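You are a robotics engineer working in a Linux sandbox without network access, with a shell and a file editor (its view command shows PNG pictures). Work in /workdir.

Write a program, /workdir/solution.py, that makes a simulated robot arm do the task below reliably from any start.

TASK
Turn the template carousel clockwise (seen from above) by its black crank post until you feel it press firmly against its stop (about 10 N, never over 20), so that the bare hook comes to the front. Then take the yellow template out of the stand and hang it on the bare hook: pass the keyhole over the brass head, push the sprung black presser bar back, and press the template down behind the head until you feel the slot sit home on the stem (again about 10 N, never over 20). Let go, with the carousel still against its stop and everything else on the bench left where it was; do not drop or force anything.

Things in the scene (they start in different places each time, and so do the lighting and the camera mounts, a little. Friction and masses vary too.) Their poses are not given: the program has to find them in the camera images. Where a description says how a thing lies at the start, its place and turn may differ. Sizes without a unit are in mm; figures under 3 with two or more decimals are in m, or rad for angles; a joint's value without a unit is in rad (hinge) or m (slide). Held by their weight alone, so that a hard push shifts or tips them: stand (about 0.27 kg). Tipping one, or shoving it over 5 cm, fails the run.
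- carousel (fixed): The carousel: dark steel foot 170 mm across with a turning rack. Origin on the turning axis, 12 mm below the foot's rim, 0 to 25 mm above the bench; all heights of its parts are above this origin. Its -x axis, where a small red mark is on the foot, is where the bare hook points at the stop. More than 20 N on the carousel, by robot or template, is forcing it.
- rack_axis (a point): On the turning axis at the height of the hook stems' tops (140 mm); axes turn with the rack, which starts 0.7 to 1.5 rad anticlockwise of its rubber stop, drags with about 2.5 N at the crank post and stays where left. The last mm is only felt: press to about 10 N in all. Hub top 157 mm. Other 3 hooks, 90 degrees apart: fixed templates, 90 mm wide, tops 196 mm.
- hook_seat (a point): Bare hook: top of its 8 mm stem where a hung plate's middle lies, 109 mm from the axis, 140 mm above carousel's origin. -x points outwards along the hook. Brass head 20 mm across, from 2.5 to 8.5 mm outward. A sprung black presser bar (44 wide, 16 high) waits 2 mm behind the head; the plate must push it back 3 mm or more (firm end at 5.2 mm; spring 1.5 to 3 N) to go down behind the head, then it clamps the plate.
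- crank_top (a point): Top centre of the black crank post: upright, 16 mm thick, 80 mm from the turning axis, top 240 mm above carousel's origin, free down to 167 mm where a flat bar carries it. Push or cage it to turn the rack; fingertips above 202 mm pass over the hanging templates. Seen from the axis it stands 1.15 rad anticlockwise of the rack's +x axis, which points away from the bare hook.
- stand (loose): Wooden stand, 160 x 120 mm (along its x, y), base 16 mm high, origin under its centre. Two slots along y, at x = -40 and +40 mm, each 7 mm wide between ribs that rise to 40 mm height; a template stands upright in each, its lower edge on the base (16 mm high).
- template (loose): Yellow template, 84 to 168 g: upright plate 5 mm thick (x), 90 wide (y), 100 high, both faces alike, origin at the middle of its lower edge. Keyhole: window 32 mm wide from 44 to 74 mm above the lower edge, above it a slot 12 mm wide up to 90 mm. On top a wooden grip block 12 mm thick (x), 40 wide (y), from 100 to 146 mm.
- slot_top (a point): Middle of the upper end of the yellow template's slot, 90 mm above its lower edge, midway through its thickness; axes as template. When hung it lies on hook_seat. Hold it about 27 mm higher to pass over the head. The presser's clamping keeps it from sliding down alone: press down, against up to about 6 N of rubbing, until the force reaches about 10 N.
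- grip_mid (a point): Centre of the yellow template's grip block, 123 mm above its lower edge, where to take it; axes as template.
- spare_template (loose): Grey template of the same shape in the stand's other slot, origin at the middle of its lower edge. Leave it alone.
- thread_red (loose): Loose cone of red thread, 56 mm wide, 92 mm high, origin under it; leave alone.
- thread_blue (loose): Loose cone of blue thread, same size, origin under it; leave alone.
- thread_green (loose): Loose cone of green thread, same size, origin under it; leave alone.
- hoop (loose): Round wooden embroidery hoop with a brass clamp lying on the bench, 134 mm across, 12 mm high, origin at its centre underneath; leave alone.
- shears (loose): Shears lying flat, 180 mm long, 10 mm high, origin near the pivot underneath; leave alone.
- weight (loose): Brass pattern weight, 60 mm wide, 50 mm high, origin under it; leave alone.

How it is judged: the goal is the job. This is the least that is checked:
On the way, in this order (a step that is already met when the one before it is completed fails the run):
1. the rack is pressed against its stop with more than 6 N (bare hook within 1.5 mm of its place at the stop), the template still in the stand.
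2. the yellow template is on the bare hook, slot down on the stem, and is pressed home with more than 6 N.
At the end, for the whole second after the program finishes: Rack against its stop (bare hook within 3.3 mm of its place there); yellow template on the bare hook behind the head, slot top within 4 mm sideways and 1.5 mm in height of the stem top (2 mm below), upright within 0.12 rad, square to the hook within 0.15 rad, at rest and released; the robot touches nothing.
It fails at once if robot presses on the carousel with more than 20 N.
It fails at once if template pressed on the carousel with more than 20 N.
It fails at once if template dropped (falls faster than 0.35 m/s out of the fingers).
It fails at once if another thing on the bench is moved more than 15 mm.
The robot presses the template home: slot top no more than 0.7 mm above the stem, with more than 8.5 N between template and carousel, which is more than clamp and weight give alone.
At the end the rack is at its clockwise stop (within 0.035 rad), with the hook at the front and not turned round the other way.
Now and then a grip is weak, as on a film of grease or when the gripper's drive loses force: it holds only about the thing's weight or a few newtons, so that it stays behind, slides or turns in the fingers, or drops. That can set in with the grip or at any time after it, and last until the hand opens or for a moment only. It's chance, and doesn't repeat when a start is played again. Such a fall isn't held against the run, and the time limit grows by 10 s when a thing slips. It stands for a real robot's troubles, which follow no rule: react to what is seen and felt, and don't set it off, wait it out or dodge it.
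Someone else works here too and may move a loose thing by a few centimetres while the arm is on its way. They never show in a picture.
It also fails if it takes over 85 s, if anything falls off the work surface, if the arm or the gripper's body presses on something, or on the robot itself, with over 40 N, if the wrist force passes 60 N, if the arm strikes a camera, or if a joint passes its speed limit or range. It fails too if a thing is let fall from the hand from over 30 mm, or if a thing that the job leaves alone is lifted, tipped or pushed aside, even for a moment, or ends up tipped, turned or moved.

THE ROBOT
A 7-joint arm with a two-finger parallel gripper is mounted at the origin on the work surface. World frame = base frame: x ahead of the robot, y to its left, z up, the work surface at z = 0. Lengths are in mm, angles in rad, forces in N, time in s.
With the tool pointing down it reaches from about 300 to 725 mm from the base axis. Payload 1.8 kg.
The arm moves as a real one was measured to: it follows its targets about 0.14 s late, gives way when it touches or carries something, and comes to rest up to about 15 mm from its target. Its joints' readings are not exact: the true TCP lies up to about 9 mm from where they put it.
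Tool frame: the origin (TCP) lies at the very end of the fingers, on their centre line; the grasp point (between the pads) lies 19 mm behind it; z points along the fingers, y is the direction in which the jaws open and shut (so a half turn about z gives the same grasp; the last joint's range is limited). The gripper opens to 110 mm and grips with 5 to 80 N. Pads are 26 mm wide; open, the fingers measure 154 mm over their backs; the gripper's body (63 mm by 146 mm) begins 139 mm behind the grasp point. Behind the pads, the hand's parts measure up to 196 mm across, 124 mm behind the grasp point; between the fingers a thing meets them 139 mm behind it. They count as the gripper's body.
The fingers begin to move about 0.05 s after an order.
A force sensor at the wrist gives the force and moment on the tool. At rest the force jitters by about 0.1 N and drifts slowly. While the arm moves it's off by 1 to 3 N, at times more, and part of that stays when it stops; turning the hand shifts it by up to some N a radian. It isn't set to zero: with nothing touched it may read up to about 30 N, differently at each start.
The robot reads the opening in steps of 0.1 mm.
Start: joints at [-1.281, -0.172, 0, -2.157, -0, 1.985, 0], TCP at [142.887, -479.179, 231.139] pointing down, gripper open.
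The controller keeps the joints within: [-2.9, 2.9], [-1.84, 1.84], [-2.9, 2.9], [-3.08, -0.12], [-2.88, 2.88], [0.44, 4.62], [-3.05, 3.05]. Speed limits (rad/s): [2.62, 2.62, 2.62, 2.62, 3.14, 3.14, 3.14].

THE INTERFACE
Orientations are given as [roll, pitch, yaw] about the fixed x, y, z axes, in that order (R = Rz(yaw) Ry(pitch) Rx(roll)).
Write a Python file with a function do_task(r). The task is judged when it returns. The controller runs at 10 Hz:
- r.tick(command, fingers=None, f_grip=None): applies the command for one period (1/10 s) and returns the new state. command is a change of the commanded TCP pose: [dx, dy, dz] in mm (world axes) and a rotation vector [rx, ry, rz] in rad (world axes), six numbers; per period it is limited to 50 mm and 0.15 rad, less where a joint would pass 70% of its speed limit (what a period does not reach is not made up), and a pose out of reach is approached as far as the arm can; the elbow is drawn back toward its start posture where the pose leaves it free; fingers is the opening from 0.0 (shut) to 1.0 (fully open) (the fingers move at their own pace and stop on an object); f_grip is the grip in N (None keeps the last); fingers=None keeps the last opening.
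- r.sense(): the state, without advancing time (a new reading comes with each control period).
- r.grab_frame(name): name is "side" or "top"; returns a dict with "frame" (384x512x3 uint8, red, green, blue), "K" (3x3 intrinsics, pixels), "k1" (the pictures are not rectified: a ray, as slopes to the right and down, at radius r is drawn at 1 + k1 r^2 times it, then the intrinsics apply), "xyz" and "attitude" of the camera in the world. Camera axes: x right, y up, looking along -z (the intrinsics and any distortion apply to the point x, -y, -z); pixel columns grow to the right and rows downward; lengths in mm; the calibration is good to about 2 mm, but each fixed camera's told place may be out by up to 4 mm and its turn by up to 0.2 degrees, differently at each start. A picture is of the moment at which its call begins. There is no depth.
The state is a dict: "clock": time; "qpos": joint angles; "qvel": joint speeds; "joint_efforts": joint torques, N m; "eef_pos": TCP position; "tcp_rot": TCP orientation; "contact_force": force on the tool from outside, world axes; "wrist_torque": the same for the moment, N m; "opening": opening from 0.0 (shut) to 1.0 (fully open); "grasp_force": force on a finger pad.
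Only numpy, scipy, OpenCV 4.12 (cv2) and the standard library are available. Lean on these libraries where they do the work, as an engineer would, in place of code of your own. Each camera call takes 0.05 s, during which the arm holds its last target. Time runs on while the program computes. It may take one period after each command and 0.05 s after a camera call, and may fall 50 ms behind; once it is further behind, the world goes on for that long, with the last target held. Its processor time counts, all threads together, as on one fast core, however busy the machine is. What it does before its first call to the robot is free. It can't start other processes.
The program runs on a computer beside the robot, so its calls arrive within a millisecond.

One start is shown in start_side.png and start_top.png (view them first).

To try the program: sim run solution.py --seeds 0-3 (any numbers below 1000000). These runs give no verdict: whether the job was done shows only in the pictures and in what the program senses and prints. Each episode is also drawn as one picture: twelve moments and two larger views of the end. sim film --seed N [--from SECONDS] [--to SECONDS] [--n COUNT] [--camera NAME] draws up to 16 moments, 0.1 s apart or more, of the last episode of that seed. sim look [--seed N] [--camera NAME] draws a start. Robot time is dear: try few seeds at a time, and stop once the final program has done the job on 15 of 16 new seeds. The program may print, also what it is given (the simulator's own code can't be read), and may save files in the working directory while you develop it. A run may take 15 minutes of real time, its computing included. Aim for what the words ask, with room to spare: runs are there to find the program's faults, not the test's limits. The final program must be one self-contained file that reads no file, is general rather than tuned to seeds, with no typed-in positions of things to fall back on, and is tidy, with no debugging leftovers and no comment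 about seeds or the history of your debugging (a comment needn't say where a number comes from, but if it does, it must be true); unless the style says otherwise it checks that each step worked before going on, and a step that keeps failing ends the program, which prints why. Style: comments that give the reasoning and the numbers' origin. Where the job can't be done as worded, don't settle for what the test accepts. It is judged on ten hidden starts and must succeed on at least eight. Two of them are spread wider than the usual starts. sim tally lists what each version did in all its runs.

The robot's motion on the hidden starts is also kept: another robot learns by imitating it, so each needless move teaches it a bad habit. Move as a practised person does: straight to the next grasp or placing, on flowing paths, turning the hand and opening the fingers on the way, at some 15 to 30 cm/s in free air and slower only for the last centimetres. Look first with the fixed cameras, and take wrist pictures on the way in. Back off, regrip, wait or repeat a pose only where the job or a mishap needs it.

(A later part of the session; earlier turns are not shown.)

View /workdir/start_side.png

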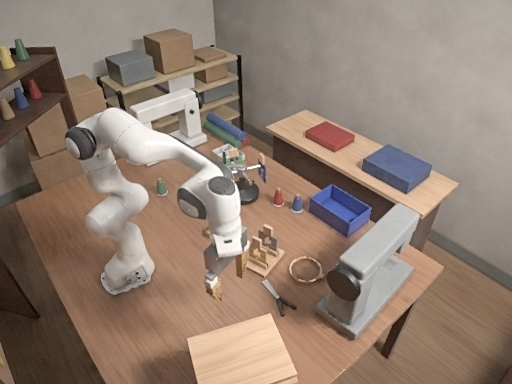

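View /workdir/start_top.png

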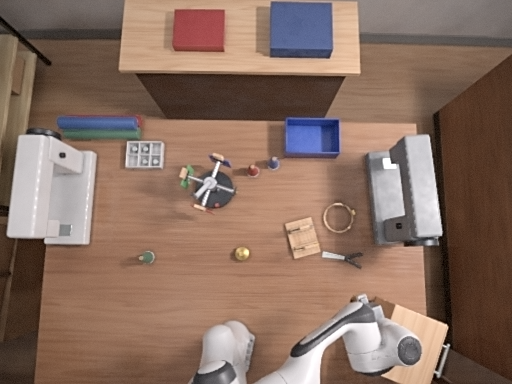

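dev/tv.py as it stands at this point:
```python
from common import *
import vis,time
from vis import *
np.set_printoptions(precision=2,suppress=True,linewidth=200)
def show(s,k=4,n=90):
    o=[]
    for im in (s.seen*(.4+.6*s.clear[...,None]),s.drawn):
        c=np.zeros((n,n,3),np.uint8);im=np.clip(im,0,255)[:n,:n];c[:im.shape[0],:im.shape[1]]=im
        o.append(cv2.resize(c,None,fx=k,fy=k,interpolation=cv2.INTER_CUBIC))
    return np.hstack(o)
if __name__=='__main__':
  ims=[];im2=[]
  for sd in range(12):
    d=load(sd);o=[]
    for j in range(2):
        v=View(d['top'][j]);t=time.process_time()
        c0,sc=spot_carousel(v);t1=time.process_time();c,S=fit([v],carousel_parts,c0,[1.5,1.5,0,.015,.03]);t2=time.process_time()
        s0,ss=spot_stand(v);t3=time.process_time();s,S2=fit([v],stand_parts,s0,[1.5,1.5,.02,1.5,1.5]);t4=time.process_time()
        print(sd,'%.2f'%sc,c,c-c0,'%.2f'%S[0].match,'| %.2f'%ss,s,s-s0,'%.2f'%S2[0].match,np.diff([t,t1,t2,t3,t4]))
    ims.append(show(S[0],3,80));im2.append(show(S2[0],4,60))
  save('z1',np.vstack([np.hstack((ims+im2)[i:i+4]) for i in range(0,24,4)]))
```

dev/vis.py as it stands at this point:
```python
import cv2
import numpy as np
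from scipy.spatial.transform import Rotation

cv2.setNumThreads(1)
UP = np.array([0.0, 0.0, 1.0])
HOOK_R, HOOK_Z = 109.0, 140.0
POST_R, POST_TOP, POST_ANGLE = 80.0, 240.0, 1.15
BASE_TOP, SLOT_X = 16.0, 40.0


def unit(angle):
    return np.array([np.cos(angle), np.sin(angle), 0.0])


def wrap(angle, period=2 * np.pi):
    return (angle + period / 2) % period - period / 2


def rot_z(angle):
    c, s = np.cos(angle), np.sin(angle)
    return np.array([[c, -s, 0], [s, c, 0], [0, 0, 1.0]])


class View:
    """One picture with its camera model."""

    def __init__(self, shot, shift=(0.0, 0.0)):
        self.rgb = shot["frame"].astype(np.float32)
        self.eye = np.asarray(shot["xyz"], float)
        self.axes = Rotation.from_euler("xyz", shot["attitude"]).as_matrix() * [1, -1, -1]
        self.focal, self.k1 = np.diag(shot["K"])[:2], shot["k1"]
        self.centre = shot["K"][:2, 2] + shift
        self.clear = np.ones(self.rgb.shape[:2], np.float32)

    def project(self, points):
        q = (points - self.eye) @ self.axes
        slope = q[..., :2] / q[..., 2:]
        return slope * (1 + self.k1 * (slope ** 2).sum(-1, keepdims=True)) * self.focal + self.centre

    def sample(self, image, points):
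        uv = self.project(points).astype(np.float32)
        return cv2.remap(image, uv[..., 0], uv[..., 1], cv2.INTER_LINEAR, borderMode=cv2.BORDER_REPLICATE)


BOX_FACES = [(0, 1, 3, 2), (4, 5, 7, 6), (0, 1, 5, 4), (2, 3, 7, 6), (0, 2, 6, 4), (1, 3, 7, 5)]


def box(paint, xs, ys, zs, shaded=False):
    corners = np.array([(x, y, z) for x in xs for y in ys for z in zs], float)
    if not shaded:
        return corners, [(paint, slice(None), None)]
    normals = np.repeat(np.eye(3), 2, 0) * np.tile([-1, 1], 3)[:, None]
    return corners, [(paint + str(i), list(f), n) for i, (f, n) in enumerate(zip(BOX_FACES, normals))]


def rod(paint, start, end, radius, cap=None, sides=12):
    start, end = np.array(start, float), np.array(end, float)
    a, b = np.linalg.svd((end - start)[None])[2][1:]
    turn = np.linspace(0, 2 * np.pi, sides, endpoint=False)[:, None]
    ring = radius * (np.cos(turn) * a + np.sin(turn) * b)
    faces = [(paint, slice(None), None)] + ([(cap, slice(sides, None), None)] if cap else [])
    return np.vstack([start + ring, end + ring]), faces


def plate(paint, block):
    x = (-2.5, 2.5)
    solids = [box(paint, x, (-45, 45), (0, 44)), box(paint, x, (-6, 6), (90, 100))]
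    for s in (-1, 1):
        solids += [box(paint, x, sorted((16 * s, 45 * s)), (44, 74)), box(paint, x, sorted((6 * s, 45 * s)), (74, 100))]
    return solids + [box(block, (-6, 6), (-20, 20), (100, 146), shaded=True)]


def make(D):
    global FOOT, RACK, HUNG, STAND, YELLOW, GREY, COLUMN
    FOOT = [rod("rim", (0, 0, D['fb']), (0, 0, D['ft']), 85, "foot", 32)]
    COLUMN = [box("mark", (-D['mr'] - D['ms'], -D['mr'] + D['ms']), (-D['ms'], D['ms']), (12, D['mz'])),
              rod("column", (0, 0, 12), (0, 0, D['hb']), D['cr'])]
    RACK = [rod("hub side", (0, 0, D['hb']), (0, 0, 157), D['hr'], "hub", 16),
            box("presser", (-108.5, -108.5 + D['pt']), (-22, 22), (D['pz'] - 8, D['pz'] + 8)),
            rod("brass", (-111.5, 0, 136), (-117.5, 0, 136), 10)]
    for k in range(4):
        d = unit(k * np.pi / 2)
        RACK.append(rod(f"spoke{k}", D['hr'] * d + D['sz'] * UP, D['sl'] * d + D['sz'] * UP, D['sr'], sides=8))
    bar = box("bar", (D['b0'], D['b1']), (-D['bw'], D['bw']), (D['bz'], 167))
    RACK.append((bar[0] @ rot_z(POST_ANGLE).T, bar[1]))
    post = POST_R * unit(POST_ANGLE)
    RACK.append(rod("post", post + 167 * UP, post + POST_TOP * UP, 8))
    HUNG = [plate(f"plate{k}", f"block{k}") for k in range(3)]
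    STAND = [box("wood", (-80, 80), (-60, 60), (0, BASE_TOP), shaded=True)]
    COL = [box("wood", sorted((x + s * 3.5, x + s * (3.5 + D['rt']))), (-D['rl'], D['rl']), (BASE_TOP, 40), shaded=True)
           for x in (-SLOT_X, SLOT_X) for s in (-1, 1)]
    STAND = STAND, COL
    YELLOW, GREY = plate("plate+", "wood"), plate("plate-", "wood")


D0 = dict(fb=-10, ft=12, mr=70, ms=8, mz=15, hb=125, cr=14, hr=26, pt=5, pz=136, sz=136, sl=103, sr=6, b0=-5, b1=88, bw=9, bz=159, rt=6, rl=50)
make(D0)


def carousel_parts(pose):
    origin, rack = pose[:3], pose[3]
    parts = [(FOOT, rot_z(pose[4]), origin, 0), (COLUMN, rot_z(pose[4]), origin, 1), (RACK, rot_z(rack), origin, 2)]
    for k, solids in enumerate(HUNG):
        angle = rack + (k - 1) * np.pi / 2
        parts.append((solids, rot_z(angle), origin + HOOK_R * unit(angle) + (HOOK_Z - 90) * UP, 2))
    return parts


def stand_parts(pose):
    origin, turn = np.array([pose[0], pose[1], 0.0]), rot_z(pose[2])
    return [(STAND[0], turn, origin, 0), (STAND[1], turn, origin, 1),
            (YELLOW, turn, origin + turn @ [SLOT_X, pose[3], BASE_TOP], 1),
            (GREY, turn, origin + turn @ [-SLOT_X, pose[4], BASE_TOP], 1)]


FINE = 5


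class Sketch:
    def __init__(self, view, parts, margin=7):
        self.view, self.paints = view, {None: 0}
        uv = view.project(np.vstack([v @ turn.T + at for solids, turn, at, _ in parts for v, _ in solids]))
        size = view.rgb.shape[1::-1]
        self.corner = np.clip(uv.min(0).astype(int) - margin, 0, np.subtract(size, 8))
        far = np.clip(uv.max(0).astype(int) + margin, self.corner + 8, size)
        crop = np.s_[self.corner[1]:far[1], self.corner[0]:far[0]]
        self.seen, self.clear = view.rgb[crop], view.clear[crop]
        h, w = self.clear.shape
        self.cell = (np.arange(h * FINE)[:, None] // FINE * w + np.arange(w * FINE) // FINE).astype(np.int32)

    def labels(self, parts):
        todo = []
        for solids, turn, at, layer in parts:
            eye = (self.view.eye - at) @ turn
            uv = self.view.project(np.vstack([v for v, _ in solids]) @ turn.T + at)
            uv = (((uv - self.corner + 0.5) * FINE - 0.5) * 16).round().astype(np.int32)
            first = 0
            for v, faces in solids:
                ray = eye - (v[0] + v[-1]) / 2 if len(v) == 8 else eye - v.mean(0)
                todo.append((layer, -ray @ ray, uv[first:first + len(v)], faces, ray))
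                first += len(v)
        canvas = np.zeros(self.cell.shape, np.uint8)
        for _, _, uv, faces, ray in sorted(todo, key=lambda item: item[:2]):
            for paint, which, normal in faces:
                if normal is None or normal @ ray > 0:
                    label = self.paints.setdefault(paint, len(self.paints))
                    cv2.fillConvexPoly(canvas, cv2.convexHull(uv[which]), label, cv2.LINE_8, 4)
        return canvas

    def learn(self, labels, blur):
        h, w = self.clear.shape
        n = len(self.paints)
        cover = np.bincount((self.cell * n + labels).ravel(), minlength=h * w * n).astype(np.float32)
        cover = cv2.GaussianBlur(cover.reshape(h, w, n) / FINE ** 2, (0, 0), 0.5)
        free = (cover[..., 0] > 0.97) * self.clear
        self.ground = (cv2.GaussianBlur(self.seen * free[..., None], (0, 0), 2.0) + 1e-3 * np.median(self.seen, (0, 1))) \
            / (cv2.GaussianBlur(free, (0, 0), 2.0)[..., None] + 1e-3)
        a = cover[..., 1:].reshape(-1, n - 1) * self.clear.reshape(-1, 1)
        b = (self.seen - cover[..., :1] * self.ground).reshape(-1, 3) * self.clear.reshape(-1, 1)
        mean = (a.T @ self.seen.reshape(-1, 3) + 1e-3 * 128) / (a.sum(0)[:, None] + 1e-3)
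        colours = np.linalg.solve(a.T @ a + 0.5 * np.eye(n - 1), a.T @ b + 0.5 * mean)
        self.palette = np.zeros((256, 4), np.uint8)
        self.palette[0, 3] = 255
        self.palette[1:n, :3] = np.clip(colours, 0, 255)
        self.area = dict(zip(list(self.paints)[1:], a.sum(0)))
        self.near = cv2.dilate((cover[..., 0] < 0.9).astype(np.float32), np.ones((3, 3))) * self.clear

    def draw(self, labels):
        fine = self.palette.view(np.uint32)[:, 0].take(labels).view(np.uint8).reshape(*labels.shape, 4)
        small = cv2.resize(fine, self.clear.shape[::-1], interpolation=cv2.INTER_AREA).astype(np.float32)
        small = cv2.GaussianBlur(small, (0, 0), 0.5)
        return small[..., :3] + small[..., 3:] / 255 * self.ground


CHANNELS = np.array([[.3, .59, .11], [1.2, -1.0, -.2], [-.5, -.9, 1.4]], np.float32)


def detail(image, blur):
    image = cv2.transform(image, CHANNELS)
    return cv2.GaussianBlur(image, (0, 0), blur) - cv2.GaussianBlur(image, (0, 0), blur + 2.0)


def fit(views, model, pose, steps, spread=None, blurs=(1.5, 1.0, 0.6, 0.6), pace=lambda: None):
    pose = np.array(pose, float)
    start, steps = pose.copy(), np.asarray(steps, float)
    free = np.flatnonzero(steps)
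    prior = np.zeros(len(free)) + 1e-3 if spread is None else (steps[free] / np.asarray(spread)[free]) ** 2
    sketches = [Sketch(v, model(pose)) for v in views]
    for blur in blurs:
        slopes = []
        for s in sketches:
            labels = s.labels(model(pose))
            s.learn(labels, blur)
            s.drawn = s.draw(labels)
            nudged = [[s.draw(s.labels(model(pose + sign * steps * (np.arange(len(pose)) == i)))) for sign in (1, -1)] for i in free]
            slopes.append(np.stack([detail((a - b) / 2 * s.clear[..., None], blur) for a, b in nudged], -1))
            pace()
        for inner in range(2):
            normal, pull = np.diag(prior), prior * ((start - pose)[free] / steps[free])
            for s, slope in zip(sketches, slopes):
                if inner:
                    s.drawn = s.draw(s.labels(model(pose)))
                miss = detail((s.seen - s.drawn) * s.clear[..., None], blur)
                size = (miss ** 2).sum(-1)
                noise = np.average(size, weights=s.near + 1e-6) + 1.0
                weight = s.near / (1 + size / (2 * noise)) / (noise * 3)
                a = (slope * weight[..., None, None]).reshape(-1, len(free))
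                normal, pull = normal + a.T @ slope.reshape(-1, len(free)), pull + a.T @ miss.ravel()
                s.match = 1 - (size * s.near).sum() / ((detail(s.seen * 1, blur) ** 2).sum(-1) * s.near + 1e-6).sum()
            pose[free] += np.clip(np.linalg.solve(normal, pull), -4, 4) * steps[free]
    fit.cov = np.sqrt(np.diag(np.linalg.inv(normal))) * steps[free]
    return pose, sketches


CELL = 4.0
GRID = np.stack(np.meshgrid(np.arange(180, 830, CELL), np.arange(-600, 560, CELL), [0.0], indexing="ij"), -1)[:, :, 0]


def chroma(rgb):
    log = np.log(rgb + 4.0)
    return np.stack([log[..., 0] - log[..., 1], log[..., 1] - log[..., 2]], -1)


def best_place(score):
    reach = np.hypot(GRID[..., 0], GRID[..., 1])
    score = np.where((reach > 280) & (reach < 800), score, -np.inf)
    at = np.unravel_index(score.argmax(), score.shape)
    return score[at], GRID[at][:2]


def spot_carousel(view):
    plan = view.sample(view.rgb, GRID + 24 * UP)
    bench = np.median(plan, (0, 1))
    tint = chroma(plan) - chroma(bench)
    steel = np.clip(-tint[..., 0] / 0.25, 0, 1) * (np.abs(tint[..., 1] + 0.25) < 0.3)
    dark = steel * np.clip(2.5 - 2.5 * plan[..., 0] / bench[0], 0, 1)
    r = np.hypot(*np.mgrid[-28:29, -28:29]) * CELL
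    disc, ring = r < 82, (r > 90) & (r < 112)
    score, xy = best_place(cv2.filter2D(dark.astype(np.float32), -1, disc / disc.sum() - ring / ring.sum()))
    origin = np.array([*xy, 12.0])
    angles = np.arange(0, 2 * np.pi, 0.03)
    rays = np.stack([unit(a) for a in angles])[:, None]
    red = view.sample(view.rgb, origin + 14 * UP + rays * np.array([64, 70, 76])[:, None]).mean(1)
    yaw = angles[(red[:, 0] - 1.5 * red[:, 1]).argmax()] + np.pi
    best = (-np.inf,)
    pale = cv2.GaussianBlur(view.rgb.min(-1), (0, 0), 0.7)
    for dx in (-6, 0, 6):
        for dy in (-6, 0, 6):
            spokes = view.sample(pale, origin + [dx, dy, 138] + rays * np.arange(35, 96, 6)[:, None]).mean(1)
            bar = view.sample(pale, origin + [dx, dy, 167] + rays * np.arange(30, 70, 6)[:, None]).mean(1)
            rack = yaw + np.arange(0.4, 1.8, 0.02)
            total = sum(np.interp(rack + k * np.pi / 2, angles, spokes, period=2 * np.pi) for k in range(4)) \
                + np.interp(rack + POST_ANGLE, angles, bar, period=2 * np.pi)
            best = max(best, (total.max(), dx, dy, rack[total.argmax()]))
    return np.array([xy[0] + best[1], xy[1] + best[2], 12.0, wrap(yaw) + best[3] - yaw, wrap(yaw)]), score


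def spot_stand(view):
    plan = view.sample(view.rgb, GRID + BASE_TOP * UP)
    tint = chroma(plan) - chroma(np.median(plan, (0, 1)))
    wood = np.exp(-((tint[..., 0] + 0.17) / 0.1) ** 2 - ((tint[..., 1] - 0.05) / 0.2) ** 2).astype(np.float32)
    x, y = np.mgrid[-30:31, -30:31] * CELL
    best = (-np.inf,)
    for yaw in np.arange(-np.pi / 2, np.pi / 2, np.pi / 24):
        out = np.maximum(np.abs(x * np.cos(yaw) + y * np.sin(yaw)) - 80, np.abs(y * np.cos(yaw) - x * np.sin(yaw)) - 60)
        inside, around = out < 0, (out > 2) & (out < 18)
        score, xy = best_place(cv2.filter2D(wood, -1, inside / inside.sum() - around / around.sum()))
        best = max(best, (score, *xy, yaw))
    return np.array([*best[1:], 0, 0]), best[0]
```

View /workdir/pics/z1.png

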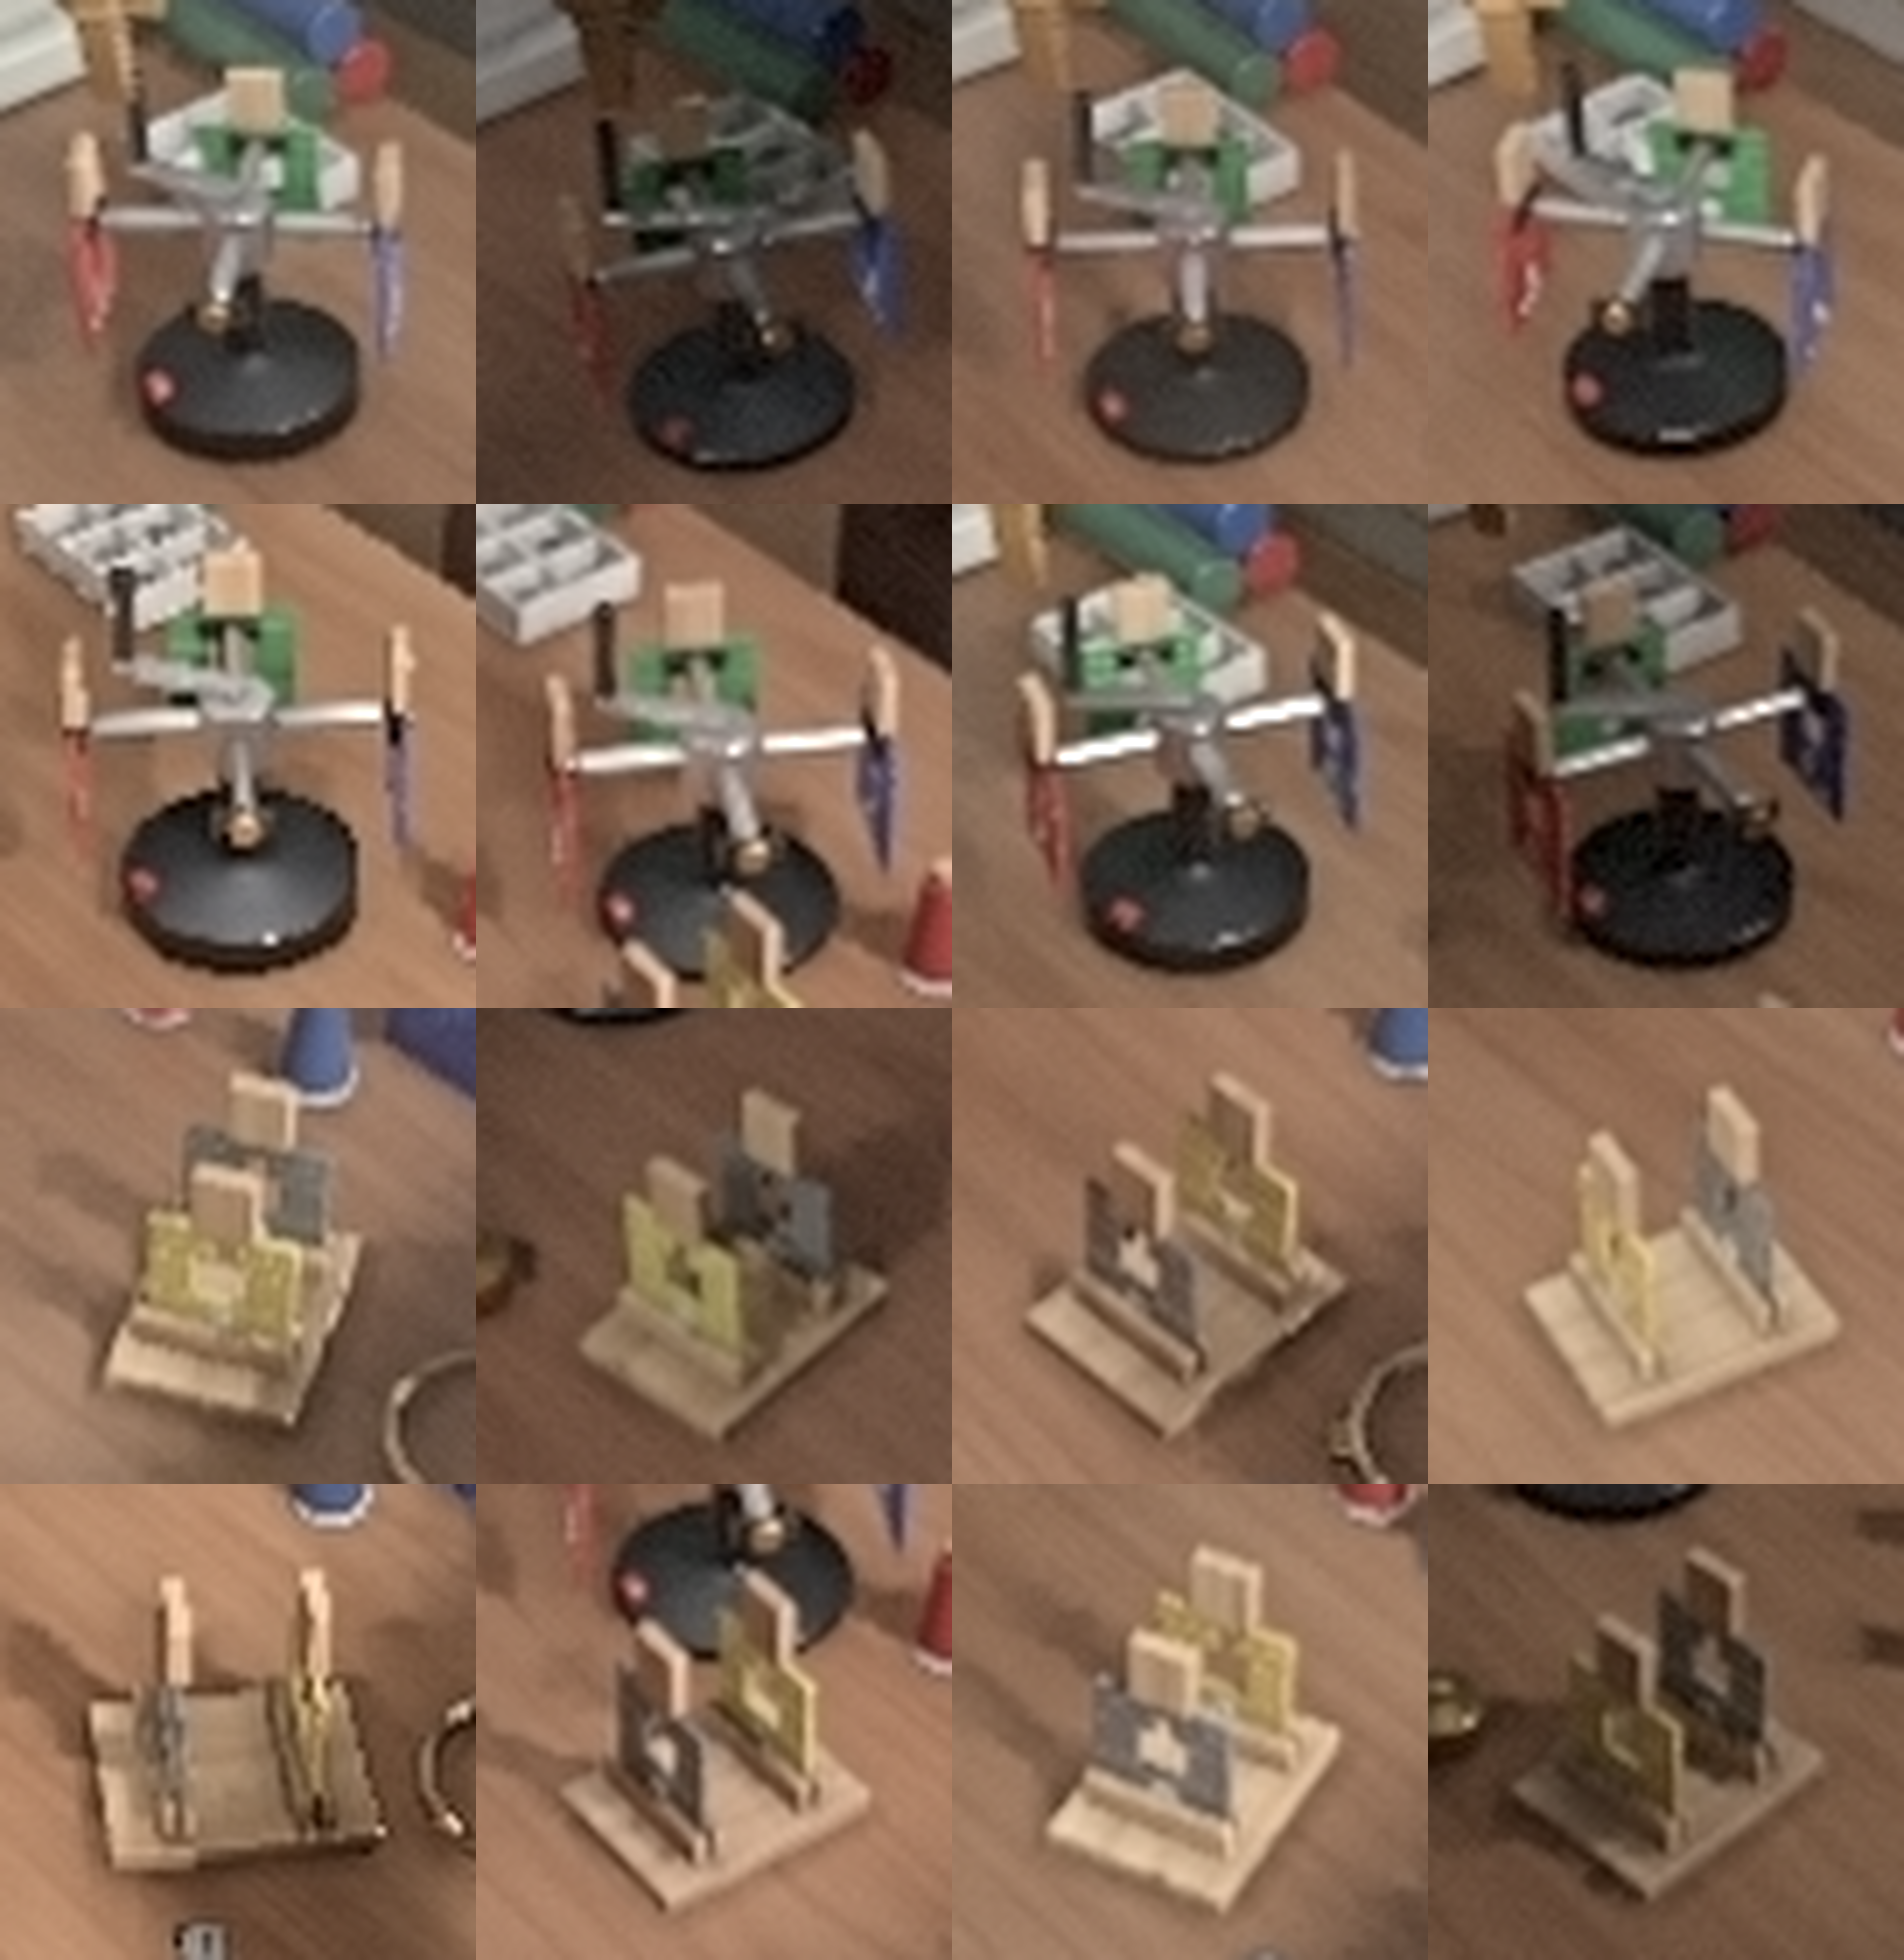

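```bash
cd /workdir/dev; python3 - <<'E'
t=open('vis.py').read()
a=t.index('def plate(');b=t.index('def make(')
t=t[:a]+'''def template(paint, block):
    patches = [((-45, 45), (0, 44)), ((-6, 6), (90, 100))]
    for s in (-1, 1):
        patches += [((16 * s, 45 * s), (44, 74)), ((6 * s, 45 * s), (74, 100))]
    corners = np.vstack([box(paint, (-2.5, 2.5), ys, zs)[0] for ys, zs in patches])
    starts = range(0, len(corners), 8)
    faces = [(paint + " edge", slice(i, i + 8), None) for i in starts]
    faces += [(paint, slice(i + k, i + k + 4), np.array([sign, 0, 0])) for i in starts for k, sign in ((0, -1), (4, 1))]
    return [(corners, faces), box(block, (-6, 6), (-20, 20), (100, 146), shaded=True)]


'''+t[b:]
t=t.replace('plate(f"plate{k}", f"block{k}")','template(f"plate{k}", f"block{k}")').replace('plate("plate+", "wood"), plate("plate-", "wood")','template("plate+", "block"), template("plate-", "block")')
t=t.replace('''    FOOT = [rod("rim", (0, 0, D['fb']), (0, 0, D['ft']), 85, "foot", 32)]\n''','''    FOOT = rod("rim", (0, 0, 0), (0, 0, 1), D['fr'], "foot", 32)\n''')
t=t.replace('''parts = [(FOOT, rot_z(pose[4]), origin, 0),''','''parts = [([FOOT], np.diag([1, 1, origin[2] + 12]), origin * [1, 1, 0], 0),''')
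t=t.replace('''            box("presser", (-108.5, -108.5 + D['pt']), (-22, 22), (D['pz'] - 8, D['pz'] + 8)),\n''','')
t=t.replace('''        d = unit(k * np.pi / 2)\n''','''        d = unit(k * np.pi / 2)
        out = 109.5 if k == 2 else 106.5
        presser = box("black", (out - D['pt'], out), (-22, 22), (D['pz'] - 8, D['pz'] + 8))
        RACK.append((presser[0] @ rot_z(k * np.pi / 2).T, presser[1]))\n''')
t=t.replace("(-D['ms'], D['ms']), (12, D['mz'])","(-D['mw'], D['mw']), (12, D['mz'])").replace("D0 = dict(fb=-10, ft=12,","D0 = dict(fr=85, mw=8,")
t=t.replace('''def stand_parts(pose):''','''def stand_parts(pose):''')
# camera slide
t=t.replace("        self.clear = np.ones(","        self.slide = self.axes[:, :2] * (self.axes[2, 2] > -0.9)\n        self.clear = np.ones(")
t=t.replace("Sketch(v, model(pose))","Sketch(v, model, pose)").replace("s.labels(model(pose))","s.labels(pose)").replace("s.labels(model(pose + sign * steps * (np.arange(len(pose)) == i)))","s.labels(pose + sign * steps * (np.arange(len(pose)) == i))")
t=t.replace('''view, parts, margin=7):
        self.view, self.paints = view, {None: 0}
''','''view, model, pose, margin=7):
        self.view, self.model, self.paints = view, model, {None: 0}
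        parts = model(pose)
''').replace('''    def labels(self, parts):
        todo = []
        for solids, turn, at, layer in parts:
''','''    def labels(self, pose):
        todo = []
        for solids, turn, at, layer in self.model(pose):
            at = at + self.view.slide @ pose[-2:]
''')
t=t.replace("cover = cv2.GaussianBlur(cover.reshape(h, w, n) / FINE ** 2, (0, 0), 0.5)","cover = cv2.GaussianBlur(cover.reshape(h, w, n) / FINE ** 2, (0, 0), P['lb'])")
t=t.replace('''        small = cv2.GaussianBlur(small, (0, 0), 0.5)
        return small[..., :3] + small[..., 3:] / 255 * self.ground''','''        return lens(small[..., :3] + small[..., 3:] / 255 * self.ground)''')
t=t.replace('''def detail(''','''P=dict(lb=.4,y1=.5,y2=1.0,amt=.8,c=.9,hp=2.0,cw=1.)
def lens(image):
    grey = image @ CHANNELS[0]
    soft = cv2.GaussianBlur(grey, (0, 0), P['y1'])
    sharp = soft + P['amt'] * (soft - cv2.GaussianBlur(soft, (0, 0), P['y2']))
    return cv2.GaussianBlur(image - grey[..., None], (0, 0), P['c']) + sharp[..., None]


def detail(''').replace("blur + 2.0)","blur + P['hp'])")
t=t.replace("wrap(yaw)]), score","wrap(yaw), 0, 0]), score").replace("[*best[1:], 0, 0]","[*best[1:], 0, 0, 0, 0]")
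open('vis.py','w').write(t)
E
cat > dims.py <<'E'
from tv import *
import glob
fs=sorted(glob.glob('../data/f*.pkl'));SC=[]
for f in fs:
    fr=pickle.load(open(f,'rb'))[1];SC.append(dict(t=View(fr[0]['top']),t1=View(fr[1]['top']),w=View(fr[1]['side'])))
def refit(first=False):
    for d in SC:
        if first:
            d['c']=spot_carousel(d['t'])[0];d['s']=spot_stand(d['t'])[0]
            d['s']=fit([d['t']],stand_parts,d['s'],[1.5,1.5,.02,0,0,0,0])[0]
            d['s']=fit([d['w']],stand_parts,d['s'],[0,0,0,0,0,1.5,1.5],blurs=(2,1.5,1))[0]
            d['c'][-2:]=d['s'][-2:]
        d['s'],d['S']=fit([d['t1'],d['w']],stand_parts,d['s'],[1.5,1.5,.02,1.5,1.5,1.5,1.5],blurs=(1,.6,.6))
        d['c'],d['C']=fit([d['t'],d['w']],carousel_parts,d['c'],[1.5,1.5,1.5,.015,.03,1.5,1.5],blurs=(2,1.5,1,.6,.6) if first else (.6,.6))
        print(d['c'],np.array([s.match for s in d['C']]),fit.cov,d['s'],np.array([s.match for s in d['S']]))
def cost(which='CS'):
    tot=0
    for d in SC:
        for k in which:
            for s in d[k]:
                L=s.labels(d[k.lower()]);near=s.near;s.learn(L,.6);s.near=near;m=detail(s.seen-s.draw(L),.4)
                tot+=np.log(((m**2).sum(-1)*near).sum())
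    return tot
if __name__=='__main__':
  refit(True)
  D=dict(D0)
  for rnd in range(3):
    for k in ('lb','y1','amt','y2','c'):
        c={}
        v0=P[k]
        for m in (.7,.85,1,1.15,1.4): P[k]=v0*m;c[P[k]]=cost()
        P[k]=min(c,key=c.get)
    for k in D:
        c={};v0=D[k]
        for m in ((-6,-3,-1,0,1,3,6) if rnd==0 else (-2,-1,-.5,0,.5,1,2)):
            D[k]=v0+m;make(D);c[D[k]]=cost('S' if k in('rt','rl') else 'C')
        D[k]=min(c,key=c.get);make(D)
    print(P,D,cost());refit()
  save('z1',np.vstack([np.hstack([show(d['C'][0],3,80),show(d['C'][1],3,80),show(d['S'][0],4,60),show(d['S'][1],4,60)]) for d in SC]))
E
time OMP_NUM_THREADS=1 python3 dims.py
```

View /workdir/pics/z1.png

```text
[626.33 182.58  18.59   0.78  -0.21  -5.1   -1.88] [0.81 0.73] [0.13 0.16 0.43 0.   0.01 0.21 0.31] [ 540.81 -338.41    0.51    1.55   -2.44   -3.7    -0.27] [0.66 0.69]
[616.92 199.01   6.52   1.22   0.22   8.77   6.37] [0.74 0.67] [0.17 0.19 0.53 0.   0.02 0.27 0.35] [ 438.08 -152.34    0.15    0.04    3.48   11.32    4.3 ] [0.47 0.58]
[628.96 162.39   6.25   0.96  -0.07  -3.87  -0.7 ] [0.81 0.74] [0.16 0.16 0.48 0.   0.01 0.21 0.32] [ 447.35 -313.6     0.11    0.8     0.26   -1.79   -0.05] [0.58 0.65]
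[638.   170.08  11.83   0.61  -0.23  -1.85  -4.11] [0.8  0.69] [0.15 0.16 0.46 0.   0.02 0.22 0.3 ] [ 452.63 -218.07   -0.24    4.51    3.06    0.64    0.73] [0.56 0.64]
[609.58  33.21  19.78   0.93  -0.27  -4.51  -4.88] [0.8  0.69] [0.15 0.12 0.48 0.   0.02 0.24 0.33] [ 511.71 -380.75   -0.61   -1.47   -0.34   -4.01   -2.05] [0.66 0.56]
[661.43  -9.26   4.06   1.05  -0.33  -3.69   5.79] [0.79 0.62] [0.25 0.14 0.99 0.   0.02 0.26 0.71] [ 511.22 -172.31   -0.05    0.54    0.19   -4.33    4.43] [0.49 0.71]
[640.94 144.73  15.83   1.23   0.16  -0.76   1.31] [0.81 0.79] [0.16 0.16 0.49 0.   0.01 0.21 0.32] [ 455.87 -226.69    0.38    1.79    1.11   -1.24    2.86] [0.6  0.69]
[621.33  98.76   8.69   1.41  -0.1    0.89  -5.18] [0.82 0.75] [0.13 0.14 0.47 0.   0.02 0.21 0.33] [ 451.18 -195.52    0.14   -1.76   -5.54   -2.12   -5.54] [0.45 0.61]
{'lb': 0.27999999999999997, 'y1': 0.7, 'y2': 1.15, 'amt': 0.9199999999999999, 'c': 1.26, 'hp': 2.0, 'cw': 1.0} {'fr': 84, 'mw': 9, 'mr': 73, 'ms': 7, 'mz': 18, 'hb': 119, 'cr': 13, 'hr': 26, 'pt': 6, 'pz': 142, 'sz': 136, 'sl': 97, 'sr': 6, 'b0': -5, 'b1': 82, 'bw': 8, 'bz': 160, 'rt': 7, 'rl': 51} 397.03488
[626.1  182.17  19.81   0.78  -0.17  -5.16  -1.07] [0.89 0.76] [0.14 0.15 0.49 0.   0.01 0.23 0.34] [ 541.12 -338.55    0.51    1.42   -2.59   -4.43   -0.47] [0.67 0.73]
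[616.75 198.8    7.17   1.22   0.24   8.94   7.07] [0.81 0.7 ] [0.18 0.21 0.63 0.   0.02 0.3  0.39] [ 437.79 -150.61    0.14   -0.27    2.58   12.33    5.14] [0.48 0.62]
[629.02 162.44   6.     0.96  -0.05  -3.76  -0.55] [0.89 0.79] [0.13 0.14 0.48 0.   0.01 0.21 0.33] [ 447.45 -313.48    0.11    0.89   -0.01   -1.95   -0.16] [0.61 0.69]
[637.87 169.98  12.41   0.61  -0.2   -1.81  -3.41] [0.88 0.75] [0.14 0.15 0.51 0.   0.02 0.23 0.32] [ 452.41 -218.16   -0.24    6.16    4.53    1.43    1.18] [0.57 0.69]
[609.48  33.07  20.61   0.93  -0.26  -4.43  -4.27] [0.88 0.73] [0.14 0.11 0.53 0.   0.01 0.25 0.37] [ 511.76 -380.95   -0.6    -1.64   -0.08   -4.07   -2.27] [0.68 0.62]
[661.14  -9.61   6.1    1.05  -0.31  -3.65   7.29] [0.89 0.65] [0.24 0.15 0.98 0.   0.02 0.27 0.69] [ 511.51 -172.35   -0.05    0.29    0.19   -4.69    4.24] [0.55 0.78]
[640.63 144.3   17.67   1.23   0.18  -0.7    2.55] [0.88 0.82] [0.15 0.15 0.51 0.   0.01 0.2  0.35] [ 455.77 -226.96    0.37    2.23    1.15   -1.1     2.64] [0.6  0.72]
[621.22  98.64   9.68   1.41  -0.08   0.93  -4.28] [0.9  0.79] [0.12 0.13 0.5  0.   0.01 0.21 0.34] [ 451.19 -195.47    0.14   -3.16   -7.47   -3.21   -6.33] [0.47 0.68]
{'lb': 0.19599999999999998, 'y1': 0.7, 'y2': 1.3224999999999998, 'amt': 0.7819999999999999, 'c': 1.4489999999999998, 'hp': 2.0, 'cw': 1.0} {'fr': 83.5, 'mw': 8.5, 'mr': 74, 'ms': 6, 'mz': 20, 'hb': 117, 'cr': 13, 'hr': 26, 'pt': 6, 'pz': 140, 'sz': 136.5, 'sl': 96.5, 'sr': 6.5, 'b0': -4.5, 'b1': 82.5, 'bw': 8.5, 'bz': 160.5, 'rt': 7.5, 'rl': 52} 396.2505
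[626.17 182.09  19.75   0.78  -0.16  -5.22  -0.97] [0.89 0.78] [0.14 0.16 0.48 0.   0.01 0.23 0.34] [ 541.07 -338.55    0.51    1.23   -2.72   -4.55   -0.6 ] [0.67 0.73]
[616.52 198.56   8.14   1.22   0.25   9.07   7.74] [0.81 0.7 ] [0.19 0.2  0.62 0.   0.01 0.3  0.4 ] [ 438.16 -151.81    0.15   -0.16    2.71   11.22    4.69] [0.48 0.62]
[628.99 162.32   6.6    0.96  -0.04  -3.69   0.09] [0.89 0.81] [0.14 0.15 0.47 0.   0.01 0.21 0.32] [ 447.51 -313.46    0.11    0.27   -0.44   -2.46   -0.58] [0.63 0.69]
[637.74 169.81  12.86   0.61  -0.19  -1.79  -3.08] [0.88 0.77] [0.14 0.14 0.48 0.   0.02 0.23 0.32] [ 452.56 -218.23   -0.24    6.03    4.75    1.21    1.06] [0.58 0.71]
[609.39  32.98  21.39   0.93  -0.25  -4.35  -3.74] [0.89 0.74] [0.14 0.11 0.52 0.   0.01 0.25 0.35] [ 511.67 -381.16   -0.6    -1.29    0.02   -4.04   -2.42] [0.68 0.63]
[660.94  -9.76   6.54   1.05  -0.31  -3.56   7.81] [0.9  0.66] [0.2  0.12 0.87 0.   0.02 0.26 0.65] [ 511.67 -172.55   -0.05   -0.34   -0.79   -5.35    3.75] [0.52 0.79]
[640.53 144.13  18.08   1.23   0.18  -0.58   3.13] [0.89 0.82] [0.15 0.14 0.53 0.   0.01 0.21 0.36] [ 455.79 -226.93    0.37    2.28    1.28   -0.97    2.57] [0.63 0.72]
[621.19  98.61   9.61   1.41  -0.08   1.11  -4.03] [0.91 0.8 ] [0.12 0.12 0.51 0.   0.01 0.21 0.36] [ 451.42 -195.35    0.14   -3.52   -7.68   -3.48   -6.25] [0.47 0.68]
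{'lb': 0.2744, 'y1': 0.7, 'y2': 1.3224999999999998, 'amt': 0.7819999999999999, 'c': 1.4489999999999998, 'hp': 2.0, 'cw': 1.0} {'fr': 83.5, 'mw': 8.5, 'mr': 74, 'ms': 6, 'mz': 22, 'hb': 115, 'cr': 13, 'hr': 26.5, 'pt': 6, 'pz': 138, 'sz': 136.5, 'sl': 96.5, 'sr': 6.5, 'b0': -4.0, 'b1': 84.5, 'bw': 8.5, 'bz': 161.5, 'rt': 7.5, 'rl': 52} 395.91483
[626.18 182.15  19.71   0.78  -0.16  -5.17  -0.98] [0.89 0.79] [0.12 0.17 0.48 0.   0.01 0.22 0.33] [ 541.01 -338.53    0.51    1.28   -2.83   -4.52   -0.64] [0.67 0.73]
[616.75 198.98   6.61   1.22   0.25   9.1    7.06] [0.81 0.71] [0.19 0.21 0.58 0.   0.01 0.3  0.38] [ 438.1  -151.86    0.15   -0.32    2.64   11.15    4.68] [0.48 0.62]
[628.8  162.17   7.14   0.96  -0.04  -3.56   0.26] [0.89 0.81] [0.14 0.15 0.51 0.   0.01 0.21 0.35] [ 447.5  -313.57    0.11    0.25   -0.68   -2.61   -0.73] [0.63 0.69]
[637.68 169.81  13.29   0.61  -0.18  -1.72  -2.93] [0.88 0.78] [0.14 0.17 0.49 0.   0.02 0.21 0.31] [ 452.47 -218.38   -0.24    6.17    4.88    1.21    0.91] [0.58 0.71]
[609.37  33.04  21.1    0.93  -0.25  -4.31  -3.92] [0.89 0.74] [0.15 0.11 0.52 0.   0.01 0.25 0.36] [ 511.78 -381.     -0.6    -1.39   -0.11   -4.03   -2.3 ] [0.68 0.62]
[661.12  -9.7    5.53   1.05  -0.31  -3.63   7.11] [0.9  0.67] [0.17 0.13 0.89 0.   0.02 0.25 0.66] [ 511.7  -172.52   -0.05   -0.37   -0.59   -5.36    3.81] [0.52 0.78]
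[640.62 144.23  17.4    1.23   0.18  -0.57   2.74] [0.89 0.83] [0.14 0.14 0.53 0.   0.01 0.2  0.36] [ 455.63 -227.1     0.37    2.54    1.44   -0.83    2.51] [0.63 0.72]
[621.11  98.56   9.83   1.41  -0.08   1.18  -3.9 ] [0.91 0.81] [0.13 0.13 0.49 0.   0.01 0.2  0.33] [ 451.42 -195.47    0.14   -3.54   -7.71   -3.56   -6.35] [0.47 0.68]

real	0m59.275s
user	0m57.517s
sys	0m1.696s
```

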